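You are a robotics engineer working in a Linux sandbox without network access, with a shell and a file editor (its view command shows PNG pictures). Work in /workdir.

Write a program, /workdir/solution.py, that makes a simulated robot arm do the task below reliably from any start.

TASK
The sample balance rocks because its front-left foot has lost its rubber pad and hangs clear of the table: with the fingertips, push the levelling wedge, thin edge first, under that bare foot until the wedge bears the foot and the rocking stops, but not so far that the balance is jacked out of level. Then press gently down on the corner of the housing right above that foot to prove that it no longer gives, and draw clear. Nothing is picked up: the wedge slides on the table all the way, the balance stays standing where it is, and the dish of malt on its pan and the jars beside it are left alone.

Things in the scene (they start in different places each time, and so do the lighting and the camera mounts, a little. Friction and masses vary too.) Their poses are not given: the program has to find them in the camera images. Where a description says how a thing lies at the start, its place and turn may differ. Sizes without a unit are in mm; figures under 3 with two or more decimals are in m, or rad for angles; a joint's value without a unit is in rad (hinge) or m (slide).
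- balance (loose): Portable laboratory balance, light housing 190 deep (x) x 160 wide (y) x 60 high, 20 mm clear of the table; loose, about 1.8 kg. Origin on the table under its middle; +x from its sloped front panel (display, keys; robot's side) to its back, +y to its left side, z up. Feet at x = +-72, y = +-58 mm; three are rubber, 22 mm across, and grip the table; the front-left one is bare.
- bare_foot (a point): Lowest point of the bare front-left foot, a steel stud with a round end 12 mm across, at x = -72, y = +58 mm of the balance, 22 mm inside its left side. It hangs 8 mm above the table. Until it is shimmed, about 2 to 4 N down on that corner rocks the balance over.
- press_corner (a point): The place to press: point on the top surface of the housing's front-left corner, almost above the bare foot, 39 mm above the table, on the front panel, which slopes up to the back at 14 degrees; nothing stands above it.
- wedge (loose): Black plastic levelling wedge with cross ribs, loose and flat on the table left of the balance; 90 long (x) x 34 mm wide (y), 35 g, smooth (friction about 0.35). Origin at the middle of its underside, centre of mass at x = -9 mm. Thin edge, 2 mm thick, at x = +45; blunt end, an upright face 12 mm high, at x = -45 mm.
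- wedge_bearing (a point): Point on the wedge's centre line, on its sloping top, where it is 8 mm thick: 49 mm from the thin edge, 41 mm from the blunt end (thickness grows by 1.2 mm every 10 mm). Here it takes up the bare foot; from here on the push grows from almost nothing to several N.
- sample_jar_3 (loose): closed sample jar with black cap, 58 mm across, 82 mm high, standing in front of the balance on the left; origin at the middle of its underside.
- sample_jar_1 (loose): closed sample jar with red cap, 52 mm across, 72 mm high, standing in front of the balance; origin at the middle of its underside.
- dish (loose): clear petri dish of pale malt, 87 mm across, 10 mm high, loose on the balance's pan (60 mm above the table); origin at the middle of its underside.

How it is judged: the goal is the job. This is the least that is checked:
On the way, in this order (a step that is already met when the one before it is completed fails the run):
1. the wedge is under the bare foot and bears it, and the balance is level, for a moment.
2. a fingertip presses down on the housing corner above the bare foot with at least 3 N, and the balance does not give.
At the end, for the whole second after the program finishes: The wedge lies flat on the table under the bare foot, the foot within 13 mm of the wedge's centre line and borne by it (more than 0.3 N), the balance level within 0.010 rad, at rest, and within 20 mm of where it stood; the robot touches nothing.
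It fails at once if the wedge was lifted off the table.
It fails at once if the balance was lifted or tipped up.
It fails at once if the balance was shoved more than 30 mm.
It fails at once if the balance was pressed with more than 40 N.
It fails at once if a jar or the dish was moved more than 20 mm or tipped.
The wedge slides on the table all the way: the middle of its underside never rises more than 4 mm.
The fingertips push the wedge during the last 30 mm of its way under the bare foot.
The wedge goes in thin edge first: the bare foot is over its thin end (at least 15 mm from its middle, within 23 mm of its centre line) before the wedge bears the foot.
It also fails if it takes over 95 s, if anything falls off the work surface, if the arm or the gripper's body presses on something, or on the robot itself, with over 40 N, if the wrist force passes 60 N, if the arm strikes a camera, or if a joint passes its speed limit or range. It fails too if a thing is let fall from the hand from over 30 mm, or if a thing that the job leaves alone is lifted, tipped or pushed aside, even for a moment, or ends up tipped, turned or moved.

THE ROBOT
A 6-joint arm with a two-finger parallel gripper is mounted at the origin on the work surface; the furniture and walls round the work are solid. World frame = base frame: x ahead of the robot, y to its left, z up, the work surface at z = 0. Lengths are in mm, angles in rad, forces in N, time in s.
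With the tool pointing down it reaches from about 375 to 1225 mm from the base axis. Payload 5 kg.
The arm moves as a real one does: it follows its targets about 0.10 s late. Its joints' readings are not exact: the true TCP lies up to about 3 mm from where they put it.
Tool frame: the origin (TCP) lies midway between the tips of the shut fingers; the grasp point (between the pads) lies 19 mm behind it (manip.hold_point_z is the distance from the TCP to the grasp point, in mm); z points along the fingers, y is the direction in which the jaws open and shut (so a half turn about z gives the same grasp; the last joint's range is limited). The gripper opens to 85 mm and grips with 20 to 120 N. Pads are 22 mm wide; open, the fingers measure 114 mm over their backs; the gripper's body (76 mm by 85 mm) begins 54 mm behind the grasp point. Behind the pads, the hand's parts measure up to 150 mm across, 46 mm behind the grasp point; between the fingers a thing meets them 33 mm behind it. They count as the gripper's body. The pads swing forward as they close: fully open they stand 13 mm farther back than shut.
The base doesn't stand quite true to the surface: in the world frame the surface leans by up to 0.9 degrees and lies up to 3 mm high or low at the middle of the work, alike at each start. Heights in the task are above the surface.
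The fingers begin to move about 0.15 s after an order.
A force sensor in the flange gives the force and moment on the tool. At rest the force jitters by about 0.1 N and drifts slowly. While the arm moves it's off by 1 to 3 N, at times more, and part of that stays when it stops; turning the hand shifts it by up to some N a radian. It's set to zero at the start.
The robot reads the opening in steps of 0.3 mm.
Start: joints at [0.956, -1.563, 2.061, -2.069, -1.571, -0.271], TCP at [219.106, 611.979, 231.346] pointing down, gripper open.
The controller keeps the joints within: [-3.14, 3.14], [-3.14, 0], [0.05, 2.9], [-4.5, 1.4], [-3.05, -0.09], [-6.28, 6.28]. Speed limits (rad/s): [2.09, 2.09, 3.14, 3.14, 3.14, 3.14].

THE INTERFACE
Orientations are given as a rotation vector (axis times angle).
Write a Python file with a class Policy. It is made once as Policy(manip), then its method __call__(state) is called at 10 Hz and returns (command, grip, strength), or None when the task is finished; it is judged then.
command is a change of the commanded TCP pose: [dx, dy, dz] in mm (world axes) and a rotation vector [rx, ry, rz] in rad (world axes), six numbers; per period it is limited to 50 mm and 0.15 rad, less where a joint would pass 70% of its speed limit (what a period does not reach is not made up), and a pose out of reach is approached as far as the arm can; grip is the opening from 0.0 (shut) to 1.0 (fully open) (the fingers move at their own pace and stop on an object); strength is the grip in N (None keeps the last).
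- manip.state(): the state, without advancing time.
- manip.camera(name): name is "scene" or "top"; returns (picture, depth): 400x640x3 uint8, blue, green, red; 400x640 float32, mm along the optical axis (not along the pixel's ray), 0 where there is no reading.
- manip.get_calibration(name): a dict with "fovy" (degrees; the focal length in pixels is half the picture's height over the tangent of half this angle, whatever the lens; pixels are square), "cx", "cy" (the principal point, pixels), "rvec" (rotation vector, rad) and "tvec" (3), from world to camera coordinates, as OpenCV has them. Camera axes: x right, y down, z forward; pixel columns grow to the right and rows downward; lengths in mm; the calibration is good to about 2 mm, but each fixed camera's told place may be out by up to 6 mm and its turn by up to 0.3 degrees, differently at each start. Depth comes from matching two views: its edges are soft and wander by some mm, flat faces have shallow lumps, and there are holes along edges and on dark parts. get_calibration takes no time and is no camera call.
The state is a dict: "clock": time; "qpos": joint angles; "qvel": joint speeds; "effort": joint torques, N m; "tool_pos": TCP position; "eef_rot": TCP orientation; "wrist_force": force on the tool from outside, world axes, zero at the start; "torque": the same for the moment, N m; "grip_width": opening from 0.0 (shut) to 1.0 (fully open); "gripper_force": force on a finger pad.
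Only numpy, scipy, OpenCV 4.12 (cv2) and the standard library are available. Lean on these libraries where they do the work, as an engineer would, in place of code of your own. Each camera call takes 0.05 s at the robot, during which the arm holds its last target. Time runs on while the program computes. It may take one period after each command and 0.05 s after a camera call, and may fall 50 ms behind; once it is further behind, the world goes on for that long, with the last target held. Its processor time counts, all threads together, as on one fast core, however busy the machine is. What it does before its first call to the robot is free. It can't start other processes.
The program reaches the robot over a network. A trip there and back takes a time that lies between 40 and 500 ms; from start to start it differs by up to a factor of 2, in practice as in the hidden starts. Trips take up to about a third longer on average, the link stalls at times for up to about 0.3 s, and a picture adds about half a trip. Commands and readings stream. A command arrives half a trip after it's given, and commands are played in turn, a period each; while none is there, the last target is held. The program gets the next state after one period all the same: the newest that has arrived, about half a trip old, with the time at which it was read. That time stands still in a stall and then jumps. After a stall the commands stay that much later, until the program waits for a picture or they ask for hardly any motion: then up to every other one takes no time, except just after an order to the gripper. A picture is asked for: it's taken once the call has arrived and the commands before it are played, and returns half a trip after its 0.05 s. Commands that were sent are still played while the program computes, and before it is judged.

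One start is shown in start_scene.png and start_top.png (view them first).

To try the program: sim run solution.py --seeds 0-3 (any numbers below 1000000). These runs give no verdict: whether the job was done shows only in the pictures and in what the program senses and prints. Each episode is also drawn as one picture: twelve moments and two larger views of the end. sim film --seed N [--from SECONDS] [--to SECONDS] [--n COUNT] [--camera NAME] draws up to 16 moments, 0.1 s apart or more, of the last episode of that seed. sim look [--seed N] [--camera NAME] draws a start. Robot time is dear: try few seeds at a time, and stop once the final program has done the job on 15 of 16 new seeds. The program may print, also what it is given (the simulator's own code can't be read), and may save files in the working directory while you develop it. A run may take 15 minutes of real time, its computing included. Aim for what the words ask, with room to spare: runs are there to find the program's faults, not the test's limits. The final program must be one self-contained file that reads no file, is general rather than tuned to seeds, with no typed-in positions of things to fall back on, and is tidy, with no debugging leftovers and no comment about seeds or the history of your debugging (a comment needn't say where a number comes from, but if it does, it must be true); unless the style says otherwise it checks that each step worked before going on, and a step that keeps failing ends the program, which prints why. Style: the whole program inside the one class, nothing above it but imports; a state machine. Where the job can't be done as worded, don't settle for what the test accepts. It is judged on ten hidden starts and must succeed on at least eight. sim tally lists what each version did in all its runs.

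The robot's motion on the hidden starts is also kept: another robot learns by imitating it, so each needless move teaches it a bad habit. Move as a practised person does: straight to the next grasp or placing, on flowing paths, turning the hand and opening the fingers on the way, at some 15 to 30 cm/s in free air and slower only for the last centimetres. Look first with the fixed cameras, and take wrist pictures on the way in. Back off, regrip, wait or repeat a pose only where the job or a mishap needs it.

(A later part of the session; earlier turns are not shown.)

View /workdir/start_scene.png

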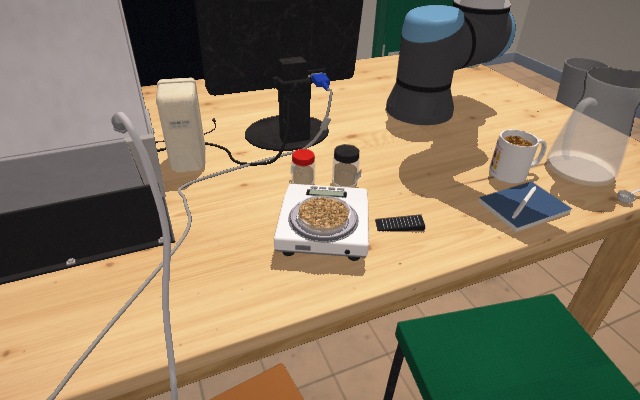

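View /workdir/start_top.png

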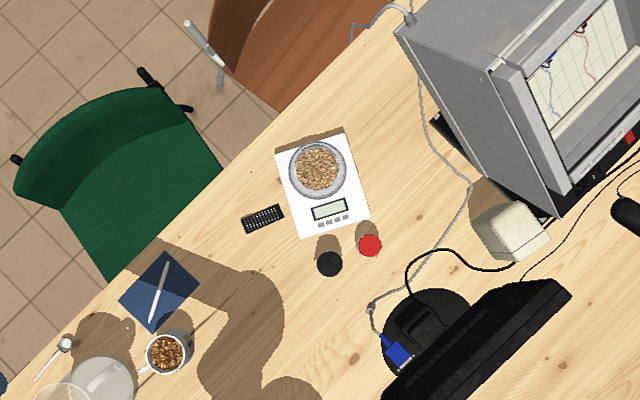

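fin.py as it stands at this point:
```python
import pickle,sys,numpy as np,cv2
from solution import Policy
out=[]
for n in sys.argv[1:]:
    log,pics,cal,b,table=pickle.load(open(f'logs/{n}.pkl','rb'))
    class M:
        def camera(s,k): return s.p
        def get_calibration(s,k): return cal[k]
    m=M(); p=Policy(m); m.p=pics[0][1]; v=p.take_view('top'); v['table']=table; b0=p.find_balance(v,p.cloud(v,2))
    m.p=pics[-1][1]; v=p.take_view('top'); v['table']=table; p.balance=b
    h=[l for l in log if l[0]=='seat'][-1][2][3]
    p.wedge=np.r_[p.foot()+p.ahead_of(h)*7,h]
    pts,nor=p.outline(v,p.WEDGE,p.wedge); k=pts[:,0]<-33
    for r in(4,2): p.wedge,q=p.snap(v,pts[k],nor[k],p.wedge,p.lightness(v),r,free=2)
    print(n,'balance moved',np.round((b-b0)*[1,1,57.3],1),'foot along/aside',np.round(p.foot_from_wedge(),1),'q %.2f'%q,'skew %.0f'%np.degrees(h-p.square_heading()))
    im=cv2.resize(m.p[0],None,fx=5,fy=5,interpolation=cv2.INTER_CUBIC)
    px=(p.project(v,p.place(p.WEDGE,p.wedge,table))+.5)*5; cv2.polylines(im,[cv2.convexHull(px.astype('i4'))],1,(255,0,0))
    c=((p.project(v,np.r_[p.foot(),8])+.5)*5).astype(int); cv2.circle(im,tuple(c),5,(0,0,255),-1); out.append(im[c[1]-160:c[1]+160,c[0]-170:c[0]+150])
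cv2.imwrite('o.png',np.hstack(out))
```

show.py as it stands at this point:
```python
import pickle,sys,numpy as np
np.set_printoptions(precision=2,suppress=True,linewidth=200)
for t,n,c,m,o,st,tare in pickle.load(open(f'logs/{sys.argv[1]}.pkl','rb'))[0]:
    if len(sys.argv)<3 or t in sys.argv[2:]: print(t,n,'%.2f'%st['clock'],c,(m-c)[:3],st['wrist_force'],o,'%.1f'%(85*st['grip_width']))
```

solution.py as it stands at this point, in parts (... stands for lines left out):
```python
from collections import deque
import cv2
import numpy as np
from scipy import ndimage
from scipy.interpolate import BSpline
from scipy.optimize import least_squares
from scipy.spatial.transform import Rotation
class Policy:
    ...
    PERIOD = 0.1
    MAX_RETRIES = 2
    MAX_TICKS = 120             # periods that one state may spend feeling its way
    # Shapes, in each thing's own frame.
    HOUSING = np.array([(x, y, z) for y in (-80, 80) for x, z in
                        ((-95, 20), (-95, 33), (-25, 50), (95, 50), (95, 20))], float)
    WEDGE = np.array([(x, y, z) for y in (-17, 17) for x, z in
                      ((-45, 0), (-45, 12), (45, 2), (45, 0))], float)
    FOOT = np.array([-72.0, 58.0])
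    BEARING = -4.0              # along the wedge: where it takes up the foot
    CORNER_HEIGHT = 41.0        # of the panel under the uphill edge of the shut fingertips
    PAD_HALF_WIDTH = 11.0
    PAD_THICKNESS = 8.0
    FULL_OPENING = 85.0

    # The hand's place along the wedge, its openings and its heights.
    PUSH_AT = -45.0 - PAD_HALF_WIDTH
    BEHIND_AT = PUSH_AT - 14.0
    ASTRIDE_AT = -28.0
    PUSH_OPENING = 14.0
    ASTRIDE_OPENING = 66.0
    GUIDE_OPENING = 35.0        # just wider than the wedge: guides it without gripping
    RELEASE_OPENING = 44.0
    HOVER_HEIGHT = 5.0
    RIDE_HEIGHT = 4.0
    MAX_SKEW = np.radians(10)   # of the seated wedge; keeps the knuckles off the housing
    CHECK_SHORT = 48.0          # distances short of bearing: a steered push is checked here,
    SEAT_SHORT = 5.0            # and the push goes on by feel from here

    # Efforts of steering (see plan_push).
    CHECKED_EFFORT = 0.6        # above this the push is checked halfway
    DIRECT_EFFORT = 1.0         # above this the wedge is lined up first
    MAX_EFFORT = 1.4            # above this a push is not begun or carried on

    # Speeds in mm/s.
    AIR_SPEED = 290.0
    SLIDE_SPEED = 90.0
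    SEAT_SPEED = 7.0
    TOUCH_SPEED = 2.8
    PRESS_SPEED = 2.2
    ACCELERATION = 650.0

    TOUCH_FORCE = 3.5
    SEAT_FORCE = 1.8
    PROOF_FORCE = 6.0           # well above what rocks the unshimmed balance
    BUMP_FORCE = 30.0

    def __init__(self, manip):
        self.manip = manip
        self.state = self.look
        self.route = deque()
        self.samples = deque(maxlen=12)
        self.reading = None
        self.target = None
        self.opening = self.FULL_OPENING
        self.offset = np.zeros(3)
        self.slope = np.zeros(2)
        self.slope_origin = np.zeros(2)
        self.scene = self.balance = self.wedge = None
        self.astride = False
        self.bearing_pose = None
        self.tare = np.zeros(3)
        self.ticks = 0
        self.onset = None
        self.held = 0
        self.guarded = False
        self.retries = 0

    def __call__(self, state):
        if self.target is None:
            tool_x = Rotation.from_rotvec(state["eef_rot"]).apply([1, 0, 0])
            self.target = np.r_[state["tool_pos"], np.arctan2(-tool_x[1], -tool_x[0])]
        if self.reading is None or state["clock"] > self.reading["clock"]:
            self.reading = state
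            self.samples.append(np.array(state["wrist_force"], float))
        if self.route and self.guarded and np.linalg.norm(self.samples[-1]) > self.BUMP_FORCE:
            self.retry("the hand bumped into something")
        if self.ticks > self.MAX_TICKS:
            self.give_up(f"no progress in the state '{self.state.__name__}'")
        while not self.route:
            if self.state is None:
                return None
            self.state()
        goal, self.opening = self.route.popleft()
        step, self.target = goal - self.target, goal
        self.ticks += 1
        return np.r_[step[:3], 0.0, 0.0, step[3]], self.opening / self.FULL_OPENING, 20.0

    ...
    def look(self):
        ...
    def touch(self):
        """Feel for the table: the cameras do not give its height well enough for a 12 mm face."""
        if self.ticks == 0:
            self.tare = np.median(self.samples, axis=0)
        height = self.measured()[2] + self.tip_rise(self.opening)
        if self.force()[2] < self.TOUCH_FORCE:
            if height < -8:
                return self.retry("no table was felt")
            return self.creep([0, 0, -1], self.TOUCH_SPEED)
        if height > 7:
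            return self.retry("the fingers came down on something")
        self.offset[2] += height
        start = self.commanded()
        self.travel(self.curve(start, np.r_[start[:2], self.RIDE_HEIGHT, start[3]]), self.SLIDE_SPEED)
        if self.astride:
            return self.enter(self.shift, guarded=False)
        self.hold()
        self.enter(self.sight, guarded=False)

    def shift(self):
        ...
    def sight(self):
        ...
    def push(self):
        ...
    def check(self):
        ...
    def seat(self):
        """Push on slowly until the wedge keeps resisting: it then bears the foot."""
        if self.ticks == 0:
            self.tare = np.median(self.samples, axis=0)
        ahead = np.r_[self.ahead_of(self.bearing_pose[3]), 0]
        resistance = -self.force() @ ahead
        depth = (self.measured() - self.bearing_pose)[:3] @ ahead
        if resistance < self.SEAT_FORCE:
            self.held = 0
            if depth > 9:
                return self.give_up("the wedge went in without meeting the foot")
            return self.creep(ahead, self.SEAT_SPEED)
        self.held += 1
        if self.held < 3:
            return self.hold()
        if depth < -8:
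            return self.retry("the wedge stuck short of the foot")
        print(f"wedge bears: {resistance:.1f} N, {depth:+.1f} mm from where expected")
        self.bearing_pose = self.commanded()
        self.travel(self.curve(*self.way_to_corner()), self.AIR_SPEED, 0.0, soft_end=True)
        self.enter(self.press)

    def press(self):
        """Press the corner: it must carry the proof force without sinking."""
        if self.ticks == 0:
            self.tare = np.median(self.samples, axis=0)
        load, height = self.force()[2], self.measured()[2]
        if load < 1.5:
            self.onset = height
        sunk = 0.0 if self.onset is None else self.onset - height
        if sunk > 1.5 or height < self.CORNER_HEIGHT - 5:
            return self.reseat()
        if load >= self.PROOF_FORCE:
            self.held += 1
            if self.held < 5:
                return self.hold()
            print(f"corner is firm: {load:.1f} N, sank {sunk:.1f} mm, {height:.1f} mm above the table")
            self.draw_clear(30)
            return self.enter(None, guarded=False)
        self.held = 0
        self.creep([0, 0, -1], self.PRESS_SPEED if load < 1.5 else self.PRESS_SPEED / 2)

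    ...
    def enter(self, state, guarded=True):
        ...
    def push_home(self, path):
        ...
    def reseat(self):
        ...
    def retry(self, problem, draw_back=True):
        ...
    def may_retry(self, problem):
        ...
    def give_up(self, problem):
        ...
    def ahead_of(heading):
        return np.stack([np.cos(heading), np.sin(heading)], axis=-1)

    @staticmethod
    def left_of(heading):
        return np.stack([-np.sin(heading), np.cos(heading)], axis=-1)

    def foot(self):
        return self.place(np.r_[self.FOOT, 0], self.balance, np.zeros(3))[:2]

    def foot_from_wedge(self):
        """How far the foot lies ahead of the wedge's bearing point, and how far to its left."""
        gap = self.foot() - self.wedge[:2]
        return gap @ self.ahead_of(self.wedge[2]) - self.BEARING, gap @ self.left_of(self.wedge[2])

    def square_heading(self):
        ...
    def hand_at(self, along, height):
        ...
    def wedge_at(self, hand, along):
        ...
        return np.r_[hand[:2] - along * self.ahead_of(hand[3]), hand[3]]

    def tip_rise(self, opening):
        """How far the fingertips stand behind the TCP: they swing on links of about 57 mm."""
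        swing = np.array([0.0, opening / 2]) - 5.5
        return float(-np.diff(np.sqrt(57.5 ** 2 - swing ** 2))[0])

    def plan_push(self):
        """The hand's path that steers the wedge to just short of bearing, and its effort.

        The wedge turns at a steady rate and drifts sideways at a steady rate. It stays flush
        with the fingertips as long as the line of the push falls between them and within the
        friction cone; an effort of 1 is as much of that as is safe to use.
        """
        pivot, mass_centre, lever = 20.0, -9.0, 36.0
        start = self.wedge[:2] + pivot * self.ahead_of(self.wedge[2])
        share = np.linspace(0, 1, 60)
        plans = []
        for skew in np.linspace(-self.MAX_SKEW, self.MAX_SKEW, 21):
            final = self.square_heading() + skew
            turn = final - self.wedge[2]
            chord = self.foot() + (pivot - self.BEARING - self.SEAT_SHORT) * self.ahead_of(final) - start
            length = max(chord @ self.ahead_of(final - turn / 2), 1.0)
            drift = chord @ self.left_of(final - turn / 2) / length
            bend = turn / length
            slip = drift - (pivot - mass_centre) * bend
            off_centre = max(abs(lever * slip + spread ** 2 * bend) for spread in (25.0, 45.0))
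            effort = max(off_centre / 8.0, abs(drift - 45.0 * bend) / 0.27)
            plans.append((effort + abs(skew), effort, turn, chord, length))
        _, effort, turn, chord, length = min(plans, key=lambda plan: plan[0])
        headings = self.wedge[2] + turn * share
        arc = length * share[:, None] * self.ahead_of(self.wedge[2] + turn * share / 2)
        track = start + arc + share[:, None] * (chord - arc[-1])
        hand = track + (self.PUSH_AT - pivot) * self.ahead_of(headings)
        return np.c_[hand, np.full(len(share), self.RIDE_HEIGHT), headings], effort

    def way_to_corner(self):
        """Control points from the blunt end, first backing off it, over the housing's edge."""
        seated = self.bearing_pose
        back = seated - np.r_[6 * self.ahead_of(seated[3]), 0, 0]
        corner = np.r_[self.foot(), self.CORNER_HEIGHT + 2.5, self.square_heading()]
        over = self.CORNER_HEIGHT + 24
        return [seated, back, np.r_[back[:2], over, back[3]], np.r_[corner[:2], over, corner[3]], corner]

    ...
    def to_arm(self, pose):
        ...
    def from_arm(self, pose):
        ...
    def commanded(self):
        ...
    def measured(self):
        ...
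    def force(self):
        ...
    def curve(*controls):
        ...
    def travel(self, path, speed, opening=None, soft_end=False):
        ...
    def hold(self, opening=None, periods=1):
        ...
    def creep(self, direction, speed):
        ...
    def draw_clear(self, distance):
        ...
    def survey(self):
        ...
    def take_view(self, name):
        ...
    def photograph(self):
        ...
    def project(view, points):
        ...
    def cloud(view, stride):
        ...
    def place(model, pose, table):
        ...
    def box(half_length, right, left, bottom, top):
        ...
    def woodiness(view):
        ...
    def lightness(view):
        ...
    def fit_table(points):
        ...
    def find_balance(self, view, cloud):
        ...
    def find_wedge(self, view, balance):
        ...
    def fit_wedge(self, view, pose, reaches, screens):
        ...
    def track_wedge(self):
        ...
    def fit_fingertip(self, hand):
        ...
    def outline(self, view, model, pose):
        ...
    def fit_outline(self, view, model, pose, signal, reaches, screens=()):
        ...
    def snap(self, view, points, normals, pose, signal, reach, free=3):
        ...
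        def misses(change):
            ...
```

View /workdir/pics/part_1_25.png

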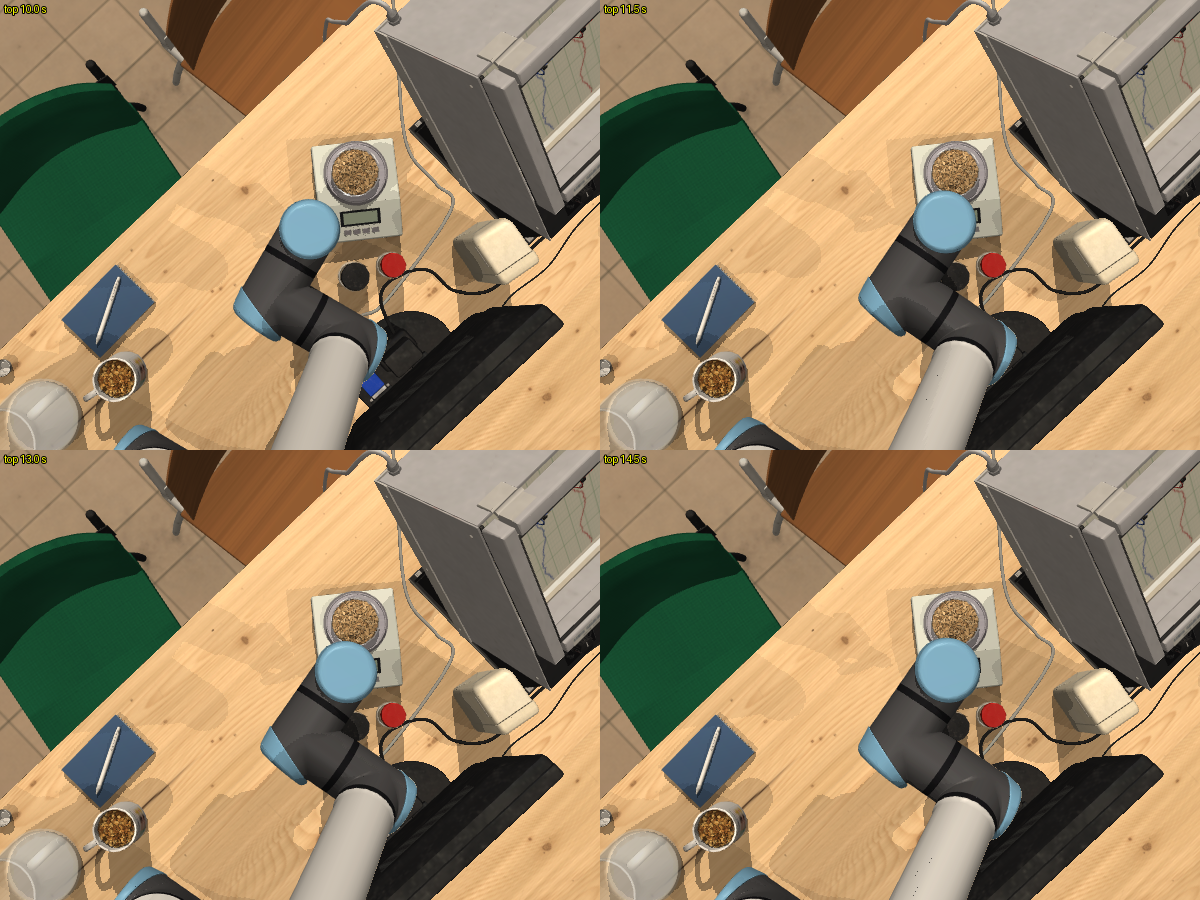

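```bash
cd /workdir; python3 - <<'E'
s=open('solution.py').read()
def rep(a,b):
    global s
    assert s.count(a)==1,a
    s=s.replace(a,b)
a=s.index('        """How far the fingertips stand behind'); b=s.index("    def plan_push")
s=s[:a]+'''        """How far the fingertips stand behind the TCP: they swing back as they open."""
        return 13.0 * (opening / self.FULL_OPENING) ** 3

'''+s[b:]
rep("""    CORNER_HEIGHT = 41.0        # of the panel under the uphill edge of the shut fingertips
""","""    CORNER = np.array([-76.0, 58.0])    # puts the uphill edge of the shut fingertips over the foot
    CORNER_HEIGHT = 40.0        # of the panel under that edge
""")
rep("corner = np.r_[self.foot(), self.CORNER_HEIGHT + 2.5,","corner = np.r_[self.on_balance(self.CORNER), self.CORNER_HEIGHT + 2.5,")
rep("""    def foot(self):
        return self.place(np.r_[self.FOOT, 0], self.balance, np.zeros(3))[:2]
""","""    def on_balance(self, point):
        return self.place(np.r_[point, 0], self.balance, np.zeros(3))[:2]

    def foot(self):
        return self.on_balance(self.FOOT)
""")
rep("TOUCH_SPEED = 2.8","TOUCH_SPEED = 2.4")
rep("HOVER_HEIGHT = 5.0","HOVER_HEIGHT = 4.5")
open('solution.py','w').write(s)
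E
rm logs/*
cat solution.py wrap.txt > devA.py; cat >> devA.py <<'E'
    def seat(s):
        s.SEAT_FORCE = -9 if s.retries==0 else 1.8
        super().seat()
E
cat solution.py wrap.txt > devB.py; cat >> devB.py <<'E'
    def check(s):
        if s.retries==0: return s.retry('injected')
        super().check()
    def fit_fingertip(s,h):
        r=super().fit_fingertip(h)
        return (r[0]+np.r_[9*s.left_of(h[3]),0],r[1]) if s.retries==0 else r
E
sim run devA.py --seeds 3| grep -v drawn; sim run devB.py --seeds 1,4| grep -v drawn; python3 fin.py $(ls logs | sed s/.pkl//); python3 show.py 626_-177 press seat | sed -n 38,100p
```

```text
seed 3: ran (15.05 s, 0.07 s of it while the program computed)
  peaks (forces smoothed over 0.04 s; joint_speed as a share of its limit): {'wrist_N': 14.28, 'joint_speed': 0.28}
  printed:
    foot 101 mm ahead of the wedge and 6 mm aside: pushing directly
      log 626_-177
      tip [0.9 4.3] q 1.00 level 1.61 at [542.  29.]
      push [100.9   5.8] effort 0.26 gap 9.7 width 14.0
    wedge bears: -0.9 N, -5.1 mm from where expected
    corner is firm: 9.2 N, sank 1.3 mm, 38.6 mm above the table
      done at 12.3
1 run
seed 1: ran (24.15 s, 0.14 s of it while the program computed)
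  peaks (forces smoothed over 0.04 s; joint_speed as a share of its limit): {'wrist_N': 20.27, 'joint_speed': 0.27}
  printed:
    foot 102 mm ahead of the wedge and -20 mm aside: pushing directly
      log 628_0
      push [101.8 -20.1] effort 0.93 gap 16.8 width 14.0
    trying again: injected
    foot 46 mm ahead of the wedge and -15 mm aside: lining it up first
      track [-1.3 -1.1  2.5]
      push [45.3 -3.7] effort 0.44 gap 17.2 width 14.0
    wedge bears: 4.4 N, +2.2 mm from where expected
    corner is firm: 9.1 N, sank 0.5 mm, 39.6 mm above the table
      done at 21.3
seed 4: ran (24.58 s, 0.15 s of it while the program computed)
  peaks (forces smoothed over 0.04 s; joint_speed as a share of its limit): {'wrist_N': 16.45, 'joint_speed': 0.25}
  printed:
    foot 105 mm ahead of the wedge and -17 mm aside: pushing directly
      log 652_-151
      push [105.1 -16.9] effort 0.86 gap 11.2 width 14.0
    trying again: injected
    foot 47 mm ahead of the wedge and -14 mm aside: lining it up first
      track [-2.5 -0.7  2.6]
      push [45.7 -0.1] effort 0.05 gap 12.3 width 14.0
    wedge bears: 4.0 N, +3.7 mm from where expected
    corner is firm: 8.1 N, sank 0.4 mm, 39.3 mm above the table
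      done at 21.8
2 run
626_-177 balance moved [ 0.1 -0.1 -0.1] foot along/aside [ 5.8 -0.4] q 1.00 skew -4
628_0 balance moved [ 0.1 -0.2  0.1] foot along/aside [-2.4  0.7] q 1.00 skew 2
652_-151 balance moved [ 0.  -0.1  0. ] foot along/aside [-2.3  1. ] q 1.00 skew 2
press 0 9.27 [ 540.03 -136.64   41.03   -1.36] [ 0.   -0.01  0.59] [-1.45  0.59 -0.48] 0.0 0.0
press 0 9.36 [ 540.03 -136.64   40.81   -1.36] [ 0.   -0.    0.61] [-1.4   0.55 -0.41] 0.0 0.0
press 0 9.46 [ 540.03 -136.64   40.59   -1.36] [-0.    0.    0.61] [-1.64  0.49 -0.47] 0.0 0.0
press 0 9.56 [ 540.03 -136.64   40.37   -1.36] [ 0.   -0.    0.61] [-1.17  0.09 -0.11] 0.0 0.0
press 0 9.67 [ 540.03 -136.64   40.15   -1.36] [-0.    0.    0.59] [-1.12  0.46 -0.3 ] 0.0 0.0
press 0 9.77 [ 540.03 -136.64   39.93   -1.36] [ 0.   -0.    0.59] [-0.97  0.46  0.05] 0.0 0.0
press 0 9.87 [ 540.03 -136.64   39.71   -1.36] [-0.    0.    0.59] [-1.4   0.59 -0.43] 0.0 0.0
press 0 9.96 [ 540.03 -136.64   39.49   -1.36] [-0.   -0.    0.61] [-1.3   0.34 -0.3 ] 0.0 0.0
press 0 10.07 [ 540.03 -136.64   39.27   -1.36] [ 0.   -0.    0.59] [-0.95  0.81 -0.2 ] 0.0 0.0
press 0 10.16 [ 540.03 -136.64   39.27   -1.36] [ 0.04 -0.02  0.42] [-1.28  0.99  1.71] 0.0 -0.0
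press 0 10.27 [ 540.03 -136.64   39.16   -1.36] [ 0.08 -0.02  0.35] [-2.46  1.22  3.33] 0.0 -0.0
press 0 10.37 [ 540.03 -136.64   39.05   -1.36] [0.06 0.   0.33] [-3.01  1.72  3.33] 0.0 -0.0
press 0 10.47 [ 540.03 -136.64   38.94   -1.36] [0.05 0.01 0.37] [-3.23  1.94  3.9 ] 0.0 -0.0
press 0 10.57 [ 540.03 -136.64   38.83   -1.36] [0.04 0.02 0.37] [-3.42  2.35  4.18] 0.0 -0.0
press 0 10.66 [ 540.03 -136.64   38.72   -1.36] [0.02 0.05 0.37] [-3.56  2.27  4.58] 0.0 -0.0
press 0 10.77 [ 540.03 -136.64   38.61   -1.36] [0.   0.06 0.36] [-3.69  2.5   4.76] 0.0 -0.0
press 0 10.87 [ 540.03 -136.64   38.5    -1.36] [-0.01  0.08  0.35] [-4.18  2.81  5.22] 0.0 -0.0
press 0 10.96 [ 540.03 -136.64   38.5    -1.36] [-0.01  0.09  0.26] [-4.84  3.36  6.74] 0.0 -0.0
press 0 11.06 [ 540.03 -136.64   38.5    -1.36] [-0.01  0.1   0.17] [-5.42  3.82  7.83] 0.0 -0.0
press 0 11.17 [ 540.03 -136.64   38.5    -1.36] [-0.    0.1   0.12] [-5.22  3.97  8.38] 0.0 -0.0
press 0 11.27 [ 540.03 -136.64   38.5    -1.36] [-0.01  0.11  0.11] [-5.53  3.8   8.33] 0.0 -0.0
```

```bash
cd /workdir; python3 - <<'E'
s=open('solution.py').read()
def rep(a,b):
    global s
    assert s.count(a)==1,a
    s=s.replace(a,b)
rep("""    SEAT_FORCE = 1.8
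""","""    SEAT_FORCE = 1.8            # stops the push
    BEARING_FORCE = 2.6         # must be left once the arm has caught up
""")
rep("""    BUMP_FORCE = 30.0
""","""    BUMP_FORCE = 30.0
    MAX_GIVE = 0.6              # mm that the fingertips may sink under the proof force
""")
rep("""        if self.reading is None or state["clock"] > self.reading["clock"]:
""","""        self.fresh = self.reading is None or state["clock"] > self.reading["clock"]
        if self.fresh:
""")
rep("        self.reading = None\n","        self.reading = None\n        self.fresh = False\n")
rep("""        if resistance < self.SEAT_FORCE:
""","""        if resistance < (self.SEAT_FORCE if self.held < 2 else self.BEARING_FORCE):
""")
rep("""        self.held += 1
        if self.held < 3:""","""        self.held += self.fresh
        if self.held < 3:""")
a=s.index("        if self.ticks == 0:\n            self.tare = np.median(self.samples, axis=0)\n        load"); b=s.index("            print(f\"corner is firm")
s=s[:a]+'''        if self.onset is None:
            self.tare = np.median(self.samples, axis=0)
        load, height = self.force()[2], self.measured()[2]
        if load < 1.5:
            self.onset = None
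        elif self.onset is None:
            self.onset = height
        sunk = 0.0 if self.onset is None else self.onset - height
        if (sunk > self.MAX_GIVE and load > 2.5) or height < self.CORNER_HEIGHT - 4:
            return self.reseat()
        if load >= self.PROOF_FORCE:
            self.held += self.fresh
            if self.held < 5:
                return self.hold()
'''+s[b:]
rep("self.PRESS_SPEED if load < 1.5 else","self.PRESS_SPEED if self.onset is None else")
open('solution.py','w').write(s)
E
python3 - <<'E'
import pickle,glob,numpy as np
np.set_printoptions(precision=1,suppress=True,linewidth=220)
for f in glob.glob('/workdir/logs/*'):
    L=[l for l in pickle.load(open(f,'rb'))[0] if l[0]=='press']
    F=np.array([l[5]['wrist_force'][2] for l in L]); i=[l[1] for l in L].index(0)
    print(np.array([F[k]-np.median(F[k-11:k+1]) for k in range(i,len(L))])[:12]); print(np.array([l[3][2] for l in L[i:i+12]]))
E
```

```text
[ 0.3 -0.  -0.1  0.3  0.2 -0.1 -0.2 -0.3  0.1  0.1 -0.1  0.2]
[49.9 46.  43.7 42.7 42.5 42.5 42.3 42.1 41.9 41.6 41.4 41.2]
[-0.1 -0.6  0.1 -0.1 -0.4 -0.3 -0.1  0.   0.1  0.2  0.2  0.5]
[48.2 44.9 43.1 42.5 42.4 42.3 42.1 41.9 41.6 41.4 41.2 41. ]
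[-0.1  0.2  0.2  0.4  0.7 -0.1  0.1 -0.1  0.3  0.3  0.3 -0.1]
[47.7 44.6 43.  42.5 42.4 42.2 42.  41.7 41.5 41.3 41.1 40.9]
```

```bash
cd /workdir; python3 - <<'E'
s=open('solution.py').read()
a="        if load < 1.5:\n            self.onset = None\n"
assert a in s
s=s.replace(a,"        if load < 1.5 or self.ticks < 3:    # at first the arm is still catching up\n            self.onset = None\n")
open('solution.py','w').write(s)
E
rm logs/*; cat solution.py wrap.txt > devA.py; cat >> devA.py <<'E'
    def seat(s):
        s.SEAT_FORCE,s.BEARING_FORCE = (-9,-9) if s.retries==0 else (1.8,2.6)
        super().seat()
E
sim run devA.py --seeds 3,5| grep -v drawn;  python3 fin.py $(ls logs | sed s/.pkl//)
```

```text
seed 3: ran (21.15 s, 0.07 s of it while the program computed)
  peaks (forces smoothed over 0.04 s; joint_speed as a share of its limit): {'wrist_N': 14.28, 'joint_speed': 0.28}
  printed:
    foot 101 mm ahead of the wedge and 6 mm aside: pushing directly
      log 626_-177
      tip [0.9 4.3] q 1.00 level 1.61 at [542.  29.]
      push [100.9   5.8] effort 0.26 gap 9.7 width 14.0
    wedge bears: -0.9 N, -5.1 mm from where expected
    trying again: the corner still gives
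    wedge bears: 3.3 N, +7.7 mm from where expected
    corner is firm: 8.7 N, sank 0.3 mm, 39.4 mm above the table
      done at 18.4
seed 5: ran (21.67 s, 0.07 s of it while the program computed)
  peaks (forces smoothed over 0.04 s; joint_speed as a share of its limit): {'wrist_N': 17.14, 'joint_speed': 0.25}
  printed:
    foot 98 mm ahead of the wedge and 16 mm aside: pushing directly
      log 638_-56
      tip [-0.3  2.1] q 1.00 level 1.75 at [580. 160.]
      push [98.3 16.3] effort 0.76 gap 12.0 width 14.0
      track [-0.9  0.7 -0.8]
    wedge bears: -0.5 N, -5.2 mm from where expected
    trying again: the corner still gives
    wedge bears: 3.1 N, +8.1 mm from where expected
    corner is firm: 8.2 N, sank 0.3 mm, 39.9 mm above the table
      done at 18.8
2 run
626_-177 balance moved [ 0.1 -0.1 -0.1] foot along/aside [-2.4 -0.4] q 1.00 skew -4
638_-56 balance moved [-0.2 -0.1  0. ] foot along/aside [-3.1 -0.2] q 0.95 skew -8
```

```bash
cd /workdir; python3 - <<'E'
s=open('solution.py').read()
def rep(a,b):
    global s
    assert s.count(a)==1,a
    s=s.replace(a,b)
rep("        self.bearing_pose = None\n","        self.bearing_pose = self.seated_pose = None\n")
rep("self.bearing_pose = self.commanded()","self.seated_pose = self.commanded()")
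rep("seated = self.bearing_pose","seated = self.seated_pose")
open('solution.py','w').write(s)
E
sed -n 1,300p solution.py; sim run solution.py --seeds 1000-1007
```

```text
from collections import deque

import cv2
import numpy as np
from scipy import ndimage
from scipy.interpolate import BSpline
from scipy.optimize import least_squares
from scipy.spatial.transform import Rotation


class Policy:
    """Shims the balance's bare foot with the wedge, then proves the corner firm.

    look -> touch -> [shift] -> sight -> push -> [check] -> seat -> press -> done

    A state either gives one small step or queues a route and names the state that follows it.
    Lengths are in mm, forces in N. Things have poses (x, y, heading) and the hand has poses
    (x, y, height above the table, heading), all in the scene camera's version of the world;
    self.offset and self.slope carry these into the arm's. The jaws lie across the heading.
    """

    PERIOD = 0.1
    MAX_RETRIES = 2
    MAX_TICKS = 120             # periods that one state may spend feeling its way

    # Shapes, in each thing's own frame.
    HOUSING = np.array([(x, y, z) for y in (-80, 80) for x, z in
                        ((-95, 20), (-95, 33), (-25, 50), (95, 50), (95, 20))], float)
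    WEDGE = np.array([(x, y, z) for y in (-17, 17) for x, z in
                      ((-45, 0), (-45, 12), (45, 2), (45, 0))], float)
    FOOT = np.array([-72.0, 58.0])
    BEARING = -4.0              # along the wedge: where it takes up the foot
    CORNER = np.array([-76.0, 58.0])    # puts the uphill edge of the shut fingertips over the foot
    CORNER_HEIGHT = 40.0        # of the panel under that edge
    PAD_HALF_WIDTH = 11.0
    PAD_THICKNESS = 8.0
    FULL_OPENING = 85.0

    # The hand's place along the wedge, its openings and its heights.
    PUSH_AT = -45.0 - PAD_HALF_WIDTH
    BEHIND_AT = PUSH_AT - 14.0
    ASTRIDE_AT = -28.0
    PUSH_OPENING = 14.0
    ASTRIDE_OPENING = 66.0
    GUIDE_OPENING = 35.0        # just wider than the wedge: guides it without gripping
    RELEASE_OPENING = 44.0
    HOVER_HEIGHT = 4.5
    RIDE_HEIGHT = 4.0
    MAX_SKEW = np.radians(10)   # of the seated wedge; keeps the knuckles off the housing
    CHECK_SHORT = 48.0          # distances short of bearing: a steered push is checked here,
    SEAT_SHORT = 5.0            # and the push goes on by feel from here

    # Efforts of steering (see plan_push).
    CHECKED_EFFORT = 0.6        # above this the push is checked halfway
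    DIRECT_EFFORT = 1.0         # above this the wedge is lined up first
    MAX_EFFORT = 1.4            # above this a push is not begun or carried on

    # Speeds in mm/s.
    AIR_SPEED = 290.0
    SLIDE_SPEED = 90.0
    SEAT_SPEED = 7.0
    TOUCH_SPEED = 2.4
    PRESS_SPEED = 2.2
    ACCELERATION = 650.0

    TOUCH_FORCE = 3.5
    SEAT_FORCE = 1.8            # stops the push
    BEARING_FORCE = 2.6         # must be left once the arm has caught up
    PROOF_FORCE = 6.0           # well above what rocks the unshimmed balance
    BUMP_FORCE = 30.0
    MAX_GIVE = 0.6              # mm that the fingertips may sink under the proof force

    def __init__(self, manip):
        self.manip = manip
        self.state = self.look
        self.route = deque()
        self.samples = deque(maxlen=12)
        self.reading = None
        self.fresh = False
        self.target = None
        self.opening = self.FULL_OPENING
        self.offset = np.zeros(3)
        self.slope = np.zeros(2)
        self.slope_origin = np.zeros(2)
        self.scene = self.balance = self.wedge = None
        self.astride = False
        self.bearing_pose = self.seated_pose = None
        self.tare = np.zeros(3)
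        self.ticks = 0
        self.onset = None
        self.held = 0
        self.guarded = False
        self.retries = 0

    def __call__(self, state):
        if self.target is None:
            tool_x = Rotation.from_rotvec(state["eef_rot"]).apply([1, 0, 0])
            self.target = np.r_[state["tool_pos"], np.arctan2(-tool_x[1], -tool_x[0])]
        self.fresh = self.reading is None or state["clock"] > self.reading["clock"]
        if self.fresh:
            self.reading = state
            self.samples.append(np.array(state["wrist_force"], float))
        if self.route and self.guarded and np.linalg.norm(self.samples[-1]) > self.BUMP_FORCE:
            self.retry("the hand bumped into something")
        if self.ticks > self.MAX_TICKS:
            self.give_up(f"no progress in the state '{self.state.__name__}'")
        while not self.route:
            if self.state is None:
                return None
            self.state()
        goal, self.opening = self.route.popleft()
        step, self.target = goal - self.target, goal
        self.ticks += 1
        return np.r_[step[:3], 0.0, 0.0, step[3]], self.opening / self.FULL_OPENING, 20.0

    # ---------------------------------------------------------------- states

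    def look(self):
        """Find the balance and the wedge, and fly to just above the table by the blunt end."""
        problem = self.survey()
        if problem:
            return self.retry(problem, draw_back=self.wedge is not None)
        self.astride = self.plan_push()[1] > self.DIRECT_EFFORT
        along, across = self.foot_from_wedge()
        if self.astride and along < 25:
            return self.give_up("the wedge is too far in to be lined up again")
        print(f"foot {along:.0f} mm ahead of the wedge and {across:.0f} mm aside: "
              + ("lining it up first" if self.astride else "pushing directly"))
        opening = self.ASTRIDE_OPENING if self.astride else self.PUSH_OPENING
        hover = self.hand_at(self.ASTRIDE_AT if self.astride else self.BEHIND_AT,
                             self.HOVER_HEIGHT - self.tip_rise(opening))
        start = self.commanded()
        above = np.r_[hover[:2], min(start[2], 160.0), hover[3]]
        self.travel(self.curve(start, above, hover), self.AIR_SPEED, opening, soft_end=True)
        self.enter(self.touch)

    def touch(self):
        """Feel for the table: the cameras do not give its height well enough for a 12 mm face."""
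        if self.ticks == 0:
            self.tare = np.median(self.samples, axis=0)
        height = self.measured()[2] + self.tip_rise(self.opening)
        if self.force()[2] < self.TOUCH_FORCE:
            if height < -8:
                return self.retry("no table was felt")
            return self.creep([0, 0, -1], self.TOUCH_SPEED)
        if height > 7:
            return self.retry("the fingers came down on something")
        self.offset[2] += height
        start = self.commanded()
        self.travel(self.curve(start, np.r_[start[:2], self.RIDE_HEIGHT, start[3]]), self.SLIDE_SPEED)
        if self.astride:
            return self.enter(self.shift, guarded=False)
        self.hold()
        self.enter(self.sight, guarded=False)

    def shift(self):
        """Slide the wedge sideways between the fingers onto the foot's line; get behind it."""
        start = self.commanded()
        square = self.square_heading()
        sideways = self.left_of((start[3] + square) / 2)
        distance = (self.foot() - start[:2]) @ self.left_of(square) / (sideways @ self.left_of(square))
        end = np.r_[start[:2] + distance * sideways, self.RIDE_HEIGHT, square]
        self.wedge = self.wedge_at(end, self.ASTRIDE_AT)
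        behind = self.hand_at(self.BEHIND_AT, self.RIDE_HEIGHT)
        self.hold(self.GUIDE_OPENING, 2)
        self.travel(self.curve(start, end), self.SLIDE_SPEED, self.GUIDE_OPENING)
        self.hold(self.RELEASE_OPENING)
        self.travel(self.curve(end, behind), self.AIR_SPEED, self.RELEASE_OPENING)
        self.hold(self.PUSH_OPENING, 3)
        self.enter(self.sight)

    def sight(self):
        """Take the camera-to-arm offset from the fingertip, and see that the wedge is fit to push."""
        self.photograph()
        if self.reading["grip_width"] * self.FULL_OPENING > self.PUSH_OPENING + 6:
            return self.retry("the fingers did not close behind the wedge")
        hand = self.measured()
        seen, quality = self.fit_fingertip(hand)
        error = hand[:2] - seen[:2]
        if quality < 0.6 or np.linalg.norm(error) > 16:
            return self.retry("the fingertip was not found in the picture")
        self.offset[:2] += error
        if self.astride:
            sideways = self.left_of(hand[3])
            self.wedge[:2] -= (error @ sideways) * sideways
            seen = self.track_wedge()
            if seen is None:
                return self.retry("the wedge did not come along with the fingers")
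            self.wedge = seen
        if self.plan_push()[1] > self.MAX_EFFORT:
            return self.retry("the wedge did not line up with the foot")
        self.enter(self.push)

    def push(self):
        """Push the blunt end towards the foot; a steered push stops halfway to be checked."""
        path, effort = self.plan_push()
        start = self.commanded()
        run_up = path[0] - np.r_[4 * self.ahead_of(path[0, 3]), 0, 0]
        lead_in = self.curve(start, run_up, path[0])[:-1]
        short = np.linalg.norm(path[:, :2] - path[-1, :2], axis=1) + self.SEAT_SHORT
        if effort > self.CHECKED_EFFORT and short[0] > self.CHECK_SHORT + 20:
            path = path[short > self.CHECK_SHORT]
            self.travel(np.vstack([lead_in, path]), self.SLIDE_SPEED, self.PUSH_OPENING)
            self.hold()
            return self.enter(self.check)
        self.push_home(np.vstack([lead_in, path]))

    def check(self):
        """See that the wedge has followed the fingers, and correct the rest of its way."""
        hand = self.commanded()
        self.wedge = self.wedge_at(hand, self.PUSH_AT)
        self.photograph()
        seen = self.track_wedge()
        if seen is None or abs(seen[2] - hand[3]) > np.radians(6):
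            return self.retry("the wedge slipped off the fingertips")
        sideways = self.left_of(hand[3])
        self.wedge[:2] += ((seen - self.wedge)[:2] @ sideways) * sideways
        path, effort = self.plan_push()
        if effort > self.MAX_EFFORT:
            return self.retry("the wedge strayed from the foot's line")
        self.push_home(path + hand - path[0])

    def seat(self):
        """Push on slowly until the wedge keeps resisting: it then bears the foot."""
        if self.ticks == 0:
            self.tare = np.median(self.samples, axis=0)
        ahead = np.r_[self.ahead_of(self.bearing_pose[3]), 0]
        resistance = -self.force() @ ahead
        depth = (self.measured() - self.bearing_pose)[:3] @ ahead
        if resistance < (self.SEAT_FORCE if self.held < 2 else self.BEARING_FORCE):
            self.held = 0
            if depth > 9:
                return self.give_up("the wedge went in without meeting the foot")
            return self.creep(ahead, self.SEAT_SPEED)
        self.held += self.fresh
        if self.held < 3:
            return self.hold()
        if depth < -8:
            return self.retry("the wedge stuck short of the foot")
        print(f"wedge bears: {resistance:.1f} N, {depth:+.1f} mm from where expected")
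        self.seated_pose = self.commanded()
        self.travel(self.curve(*self.way_to_corner()), self.AIR_SPEED, 0.0, soft_end=True)
        self.enter(self.press)

    def press(self):
        """Press the corner: it must carry the proof force without sinking."""
        if self.onset is None:
            self.tare = np.median(self.samples, axis=0)
        load, height = self.force()[2], self.measured()[2]
        if load < 1.5 or self.ticks < 3:    # at first the arm is still catching up
            self.onset = None
        elif self.onset is None:
            self.onset = height
        sunk = 0.0 if self.onset is None else self.onset - height
        if (sunk > self.MAX_GIVE and load > 2.5) or height < self.CORNER_HEIGHT - 4:
            return self.reseat()
        if load >= self.PROOF_FORCE:
            self.held += self.fresh
            if self.held < 5:
                return self.hold()
            print(f"corner is firm: {load:.1f} N, sank {sunk:.1f} mm, {height:.1f} mm above the table")
            self.draw_clear(30)
            return self.enter(None, guarded=False)
        self.held = 0
        self.creep([0, 0, -1], self.PRESS_SPEED if self.onset is None else self.PRESS_SPEED / 2)

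    # ---------------------------------------------------------------- transitions

    def enter(self, state, guarded=True):
        """Make this the state that follows the queued route, which may be guarded against bumps."""
        self.state, self.guarded = state, guarded
        self.ticks, self.held, self.onset = -len(self.route), 0, None

    def push_home(self, path):
        self.bearing_pose = path[-1] + np.r_[self.SEAT_SHORT * self.ahead_of(path[-1, 3]), 0, 0]
        self.travel(path, self.SLIDE_SPEED, self.PUSH_OPENING, soft_end=True)
        self.enter(self.seat)

    def reseat(self):
        """Go back from the corner to the blunt end and push the wedge in further."""
        if self.may_retry("the corner still gives"):
            way = self.way_to_corner()[::-1]
            way[0] = self.commanded()
            self.travel(self.curve(*way), self.SLIDE_SPEED, self.PUSH_OPENING, soft_end=True)
            self.enter(self.seat, guarded=False)

    def retry(self, problem, draw_back=True):
        """Get out of the cameras' way and start again from a fresh look."""
        self.route.clear()
        if self.may_retry(problem):
            if draw_back:
                self.draw_clear(110)
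            self.hold()
            self.enter(self.look, guarded=False)

    def may_retry(self, problem):
        self.retries += 1
        if self.retries > self.MAX_RETRIES:
            self.give_up(problem)
            return False
seed 1000: ran (16.52 s, 0.07 s of it while the program computed)
  peaks (forces smoothed over 0.04 s; joint_speed as a share of its limit): {'wrist_N': 12.16, 'joint_speed': 0.26}
  printed:
    foot 88 mm ahead of the wedge and -51 mm aside: lining it up first
    wedge bears: 3.1 N, +2.1 mm from where expected
    corner is firm: 9.3 N, sank 0.3 mm, 39.1 mm above the table
seed 1001: ran (14.84 s, 0.08 s of it while the program computed)
  peaks (forces smoothed over 0.04 s; joint_speed as a share of its limit): {'wrist_N': 20.8, 'joint_speed': 0.27}
  printed:
    foot 95 mm ahead of the wedge and 10 mm aside: pushing directly
    wedge bears: 4.5 N, +3.8 mm from where expected
    corner is firm: 8.3 N, sank 0.3 mm, 39.7 mm above the table
seed 1002: ran (14.67 s, 0.09 s of it while the program computed)
  peaks (forces smoothed over 0.04 s; joint_speed as a share of its limit): {'wrist_N': 13.81, 'joint_speed': 0.27}
  printed:
    foot 107 mm ahead of the wedge and 0 mm aside: pushing directly
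    wedge bears: 5.1 N, +3.0 mm from where expected
    corner is firm: 9.4 N, sank 0.2 mm, 39.9 mm above the table
seed 1003: ran (17.52 s, 0.07 s of it while the program computed)
  peaks (forces smoothed over 0.04 s; joint_speed as a share of its limit): {'wrist_N': 18.74, 'joint_speed': 0.31}
  printed:
    foot 104 mm ahead of the wedge and -53 mm aside: lining it up first
    wedge bears: 3.6 N, +2.4 mm from where expected
    corner is firm: 10.1 N, sank 0.3 mm, 39.1 mm above the table
seed 1004: ran (16.8 s, 0.08 s of it while the program computed)
  peaks (forces smoothed over 0.04 s; joint_speed as a share of its limit): {'wrist_N': 16.54, 'joint_speed': 0.3}
  printed:
    foot 90 mm ahead of the wedge and -62 mm aside: lining it up first
    wedge bears: 3.1 N, +2.4 mm from where expected
    corner is firm: 9.7 N, sank 0.3 mm, 39.2 mm above the table
seed 1005: ran (16.78 s, 0.09 s of it while the program computed)
  peaks (forces smoothed over 0.04 s; joint_speed as a share of its limit): {'wrist_N': 9.23, 'joint_speed': 0.25}
  printed:
    foot 112 mm ahead of the wedge and -50 mm aside: lining it up first
    wedge bears: 3.8 N, +4.9 mm from where expected
    corner is firm: 8.2 N, sank 0.3 mm, 39.0 mm above the table
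seed 1006: ran (17.53 s, 0.07 s of it while the program computed)
  peaks (forces smoothed over 0.04 s; joint_speed as a share of its limit): {'wrist_N': 16.37, 'joint_speed': 0.27}
  printed:
    foot 102 mm ahead of the wedge and -39 mm aside: lining it up first
    wedge bears: 4.5 N, +3.1 mm from where expected
    corner is firm: 10.8 N, sank 0.4 mm, 39.2 mm above the table
seed 1007: ran (15.29 s, 0.08 s of it while the program computed)
  peaks (forces smoothed over 0.04 s; joint_speed as a share of its limit): {'wrist_N': 11.9, 'joint_speed': 0.25}
  printed:
    foot 118 mm ahead of the wedge and -15 mm aside: pushing directly
    wedge bears: 3.8 N, +4.1 mm from where expected
    corner is firm: 8.6 N, sank 0.3 mm, 39.2 mm above the table
seed 1000 drawn, picture: /workdir/pics/film_38_1000.png
seed 1001 drawn, picture: /workdir/pics/film_38_1001.png
seed 1002 drawn, picture: /workdir/pics/film_38_1002.png
seed 1003 drawn, picture: /workdir/pics/film_38_1003.png
seed 1004 drawn, picture: /workdir/pics/film_38_1004.png
seed 1005 drawn, picture: /workdir/pics/film_38_1005.png
seed 1006 drawn, picture: /workdir/pics/film_38_1006.png
seed 1007 drawn, picture: /workdir/pics/film_38_1007.png
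8 run
```

```bash
cd /workdir; sim run solution.py --seeds 1008-1015 | grep -v drawn; python3 -c "
import cv2,glob,numpy as np
o=[]
for s in range(1000,1016):
    im=cv2.imread(glob.glob(f'pics/film_*_{s}.png')[0]); o.append(cv2.resize(im[675+130:675+340,600+130:600+430],None,fx=1.6,fy=1.6,interpolation=cv2.INTER_CUBIC))
cv2.imwrite('o.png',np.vstack([np.hstack(o[i:i+4]) for i in range(0,16,4)]))"; sim tally
```

View /workdir/o.png

```text
seed 1008: ran (16.84 s, 0.07 s of it while the program computed)
  peaks (forces smoothed over 0.04 s; joint_speed as a share of its limit): {'wrist_N': 10.53, 'joint_speed': 0.25}
  printed:
    foot 124 mm ahead of the wedge and -18 mm aside: lining it up first
    wedge bears: 3.5 N, +1.7 mm from where expected
    corner is firm: 8.6 N, sank 0.3 mm, 39.1 mm above the table
seed 1009: ran (17.16 s, 0.09 s of it while the program computed)
  peaks (forces smoothed over 0.04 s; joint_speed as a share of its limit): {'wrist_N': 10.58, 'joint_speed': 0.25}
  printed:
    foot 103 mm ahead of the wedge and -49 mm aside: lining it up first
    wedge bears: 3.7 N, +5.8 mm from where expected
    corner is firm: 8.4 N, sank 0.3 mm, 39.3 mm above the table
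seed 1010: ran (17.63 s)
  peaks (forces smoothed over 0.04 s; joint_speed as a share of its limit): {'wrist_N': 13.76, 'joint_speed': 0.28}
  printed:
    foot 106 mm ahead of the wedge and -55 mm aside: lining it up first
    wedge bears: 5.1 N, +3.6 mm from where expected
    corner is firm: 9.4 N, sank 0.3 mm, 38.6 mm above the table
seed 1011: ran (17.42 s, 0.06 s of it while the program computed)
  peaks (forces smoothed over 0.04 s; joint_speed as a share of its limit): {'wrist_N': 17.44, 'joint_speed': 0.37}
  printed:
    foot 88 mm ahead of the wedge and -48 mm aside: lining it up first
    wedge bears: 4.4 N, +3.9 mm from where expected
    corner is firm: 7.8 N, sank 0.2 mm, 39.4 mm above the table
seed 1012: ran (13.64 s, 0.06 s of it while the program computed)
  peaks (forces smoothed over 0.04 s; joint_speed as a share of its limit): {'wrist_N': 10.9, 'joint_speed': 0.24}
  printed:
    foot 110 mm ahead of the wedge and -8 mm aside: pushing directly
    wedge bears: 2.9 N, +3.5 mm from where expected
    corner is firm: 8.2 N, sank 0.2 mm, 39.7 mm above the table
seed 1013: ran (17.58 s, 0.07 s of it while the program computed)
  peaks (forces smoothed over 0.04 s; joint_speed as a share of its limit): {'wrist_N': 19.47, 'joint_speed': 0.28}
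  printed:
    foot 93 mm ahead of the wedge and -48 mm aside: lining it up first
    wedge bears: 3.0 N, +3.1 mm from where expected
    corner is firm: 8.4 N, sank 0.3 mm, 38.8 mm above the table
seed 1014: ran (17.61 s, 0.07 s of it while the program computed)
  peaks (forces smoothed over 0.04 s; joint_speed as a share of its limit): {'wrist_N': 19.41, 'joint_speed': 0.28}
  printed:
    foot 92 mm ahead of the wedge and -44 mm aside: lining it up first
    wedge bears: 5.0 N, +2.2 mm from where expected
    corner is firm: 10.5 N, sank 0.3 mm, 38.8 mm above the table
seed 1015: ran (16.38 s, 0.07 s of it while the program computed)
  peaks (forces smoothed over 0.04 s; joint_speed as a share of its limit): {'wrist_N': 13.82, 'joint_speed': 0.25}
  printed:
    foot 90 mm ahead of the wedge and -26 mm aside: lining it up first
    wedge bears: 3.2 N, +3.8 mm from where expected
    corner is firm: 7.1 N, sank 0.3 mm, 39.6 mm above the table
8 run
version 1, cap.py: 8 runs, on seeds 0-5,24-25; peak wrist force 0 N, highest fall 0 mm, largest shift of a thing to be left alone 0 mm
version 2, probe.py: 1 runs, on seeds 1; peak wrist force 60 N, highest fall 0 mm, largest shift of a thing to be left alone 0 mm
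version 3, probe.py: 1 runs, on seeds 1; peak wrist force 15 N, highest fall 0 mm, largest shift of a thing to be left alone 0 mm
version 4, dev.py: 9 runs, on seeds 0-5,15,20,23; peak wrist force 25 N, highest fall 0 mm, largest shift of a thing to be left alone 0 mm
version 5, dev.py: 6 runs, on seeds 9-10,20,25,27,57; peak wrist force 28 N, highest fall 0 mm, largest shift of a thing to be left alone 0 mm
version 6, devA.py: 1 runs, on seeds 3; peak wrist force 14 N, highest fall 0 mm, largest shift of a thing to be left alone 0 mm
version 7, devB.py: 2 runs, on seeds 1,4; peak wrist force 20 N, highest fall 0 mm, largest shift of a thing to be left alone 0 mm
version 8, devA.py: 2 runs, on seeds 3,5; peak wrist force 17 N, highest fall 0 mm, largest shift of a thing to be left alone 0 mm
version 9, solution.py as it stands: 16 runs, on seeds 1000-1015; peak wrist force 21 N, highest fall 0 mm, largest shift of a thing to be left alone 0 mm
```

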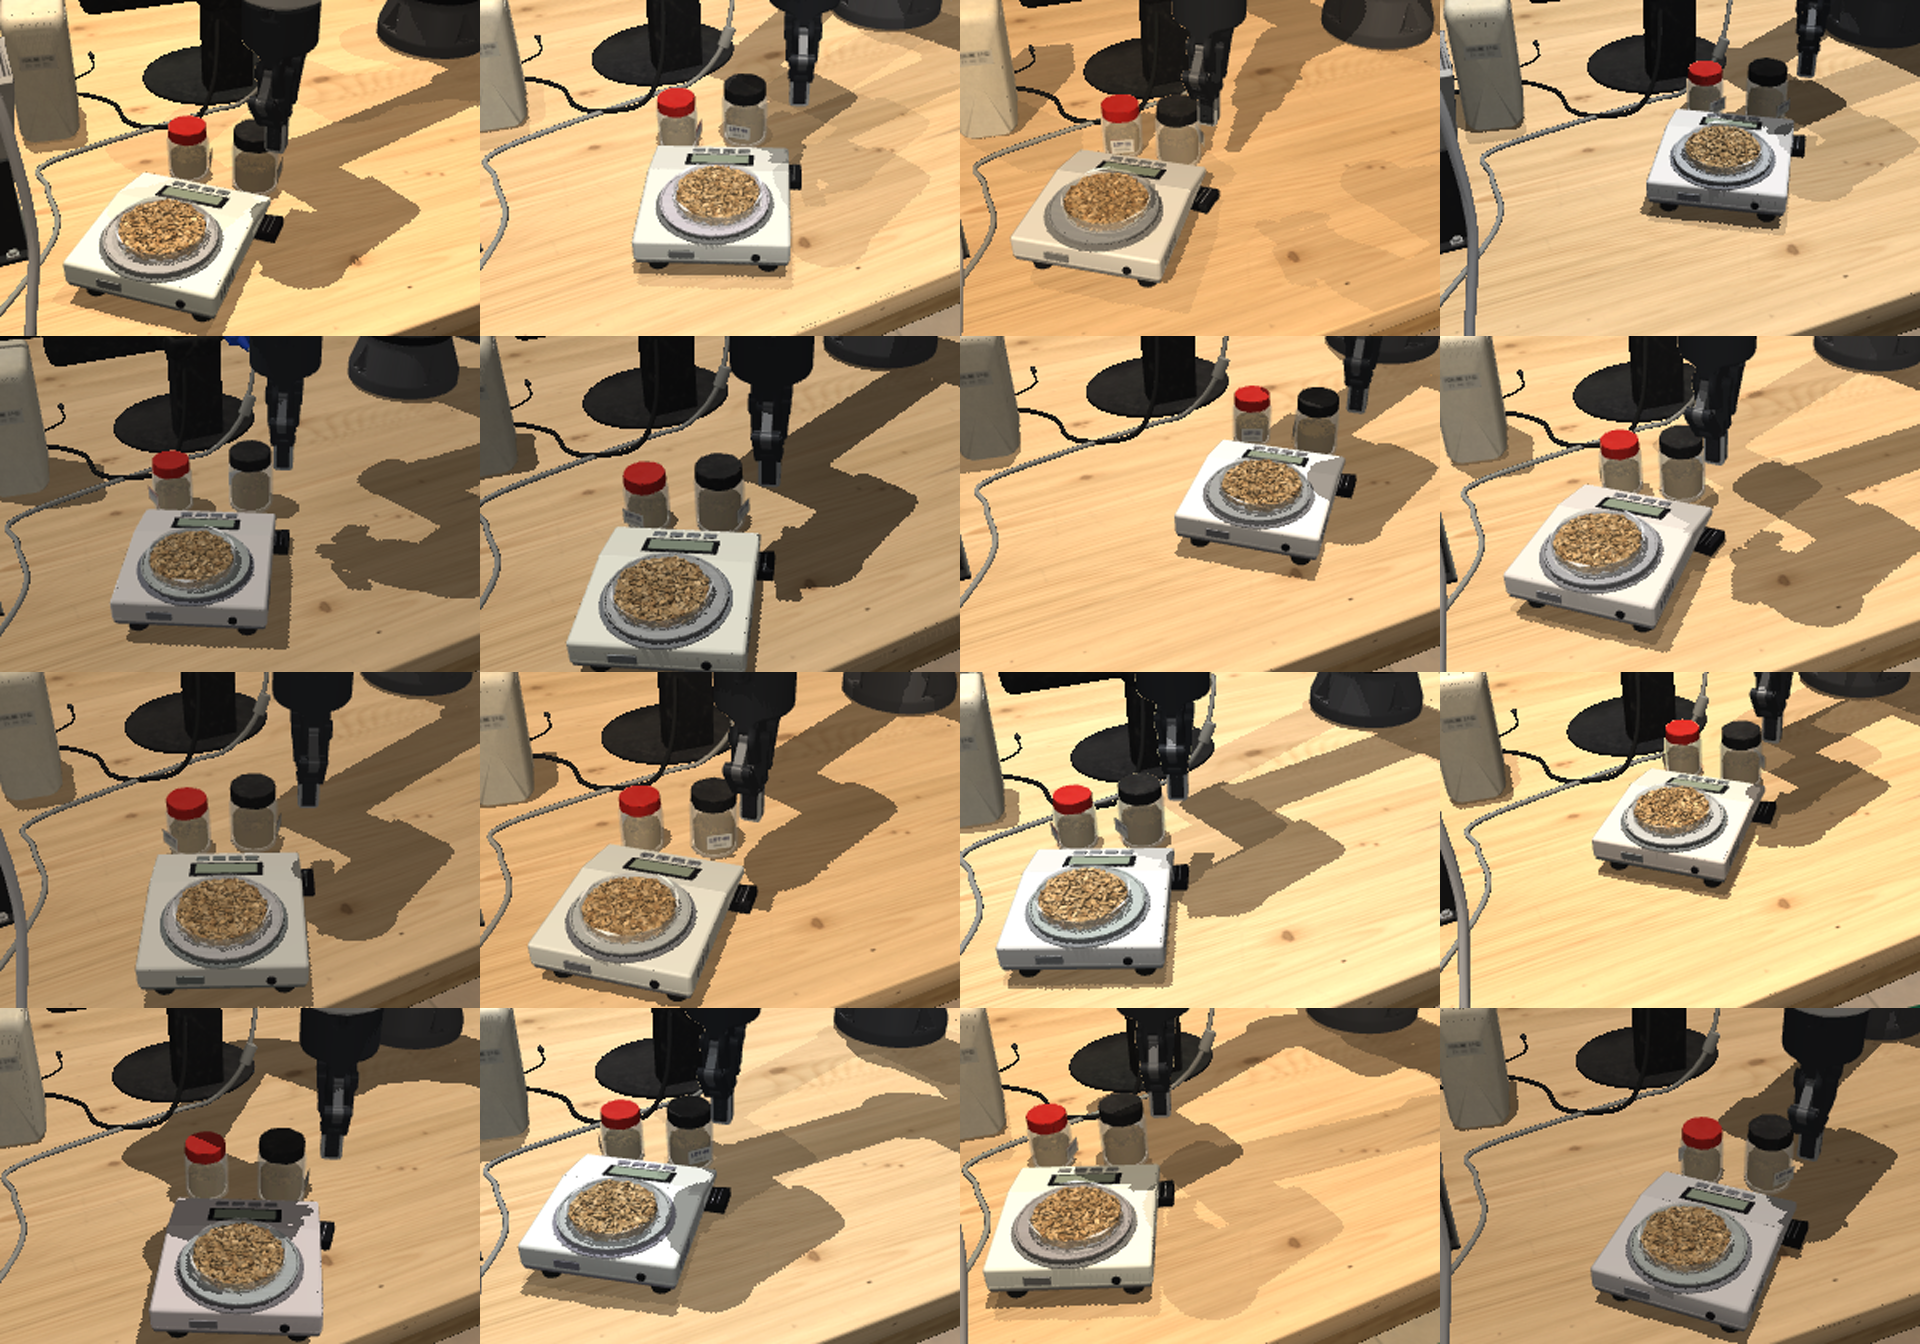

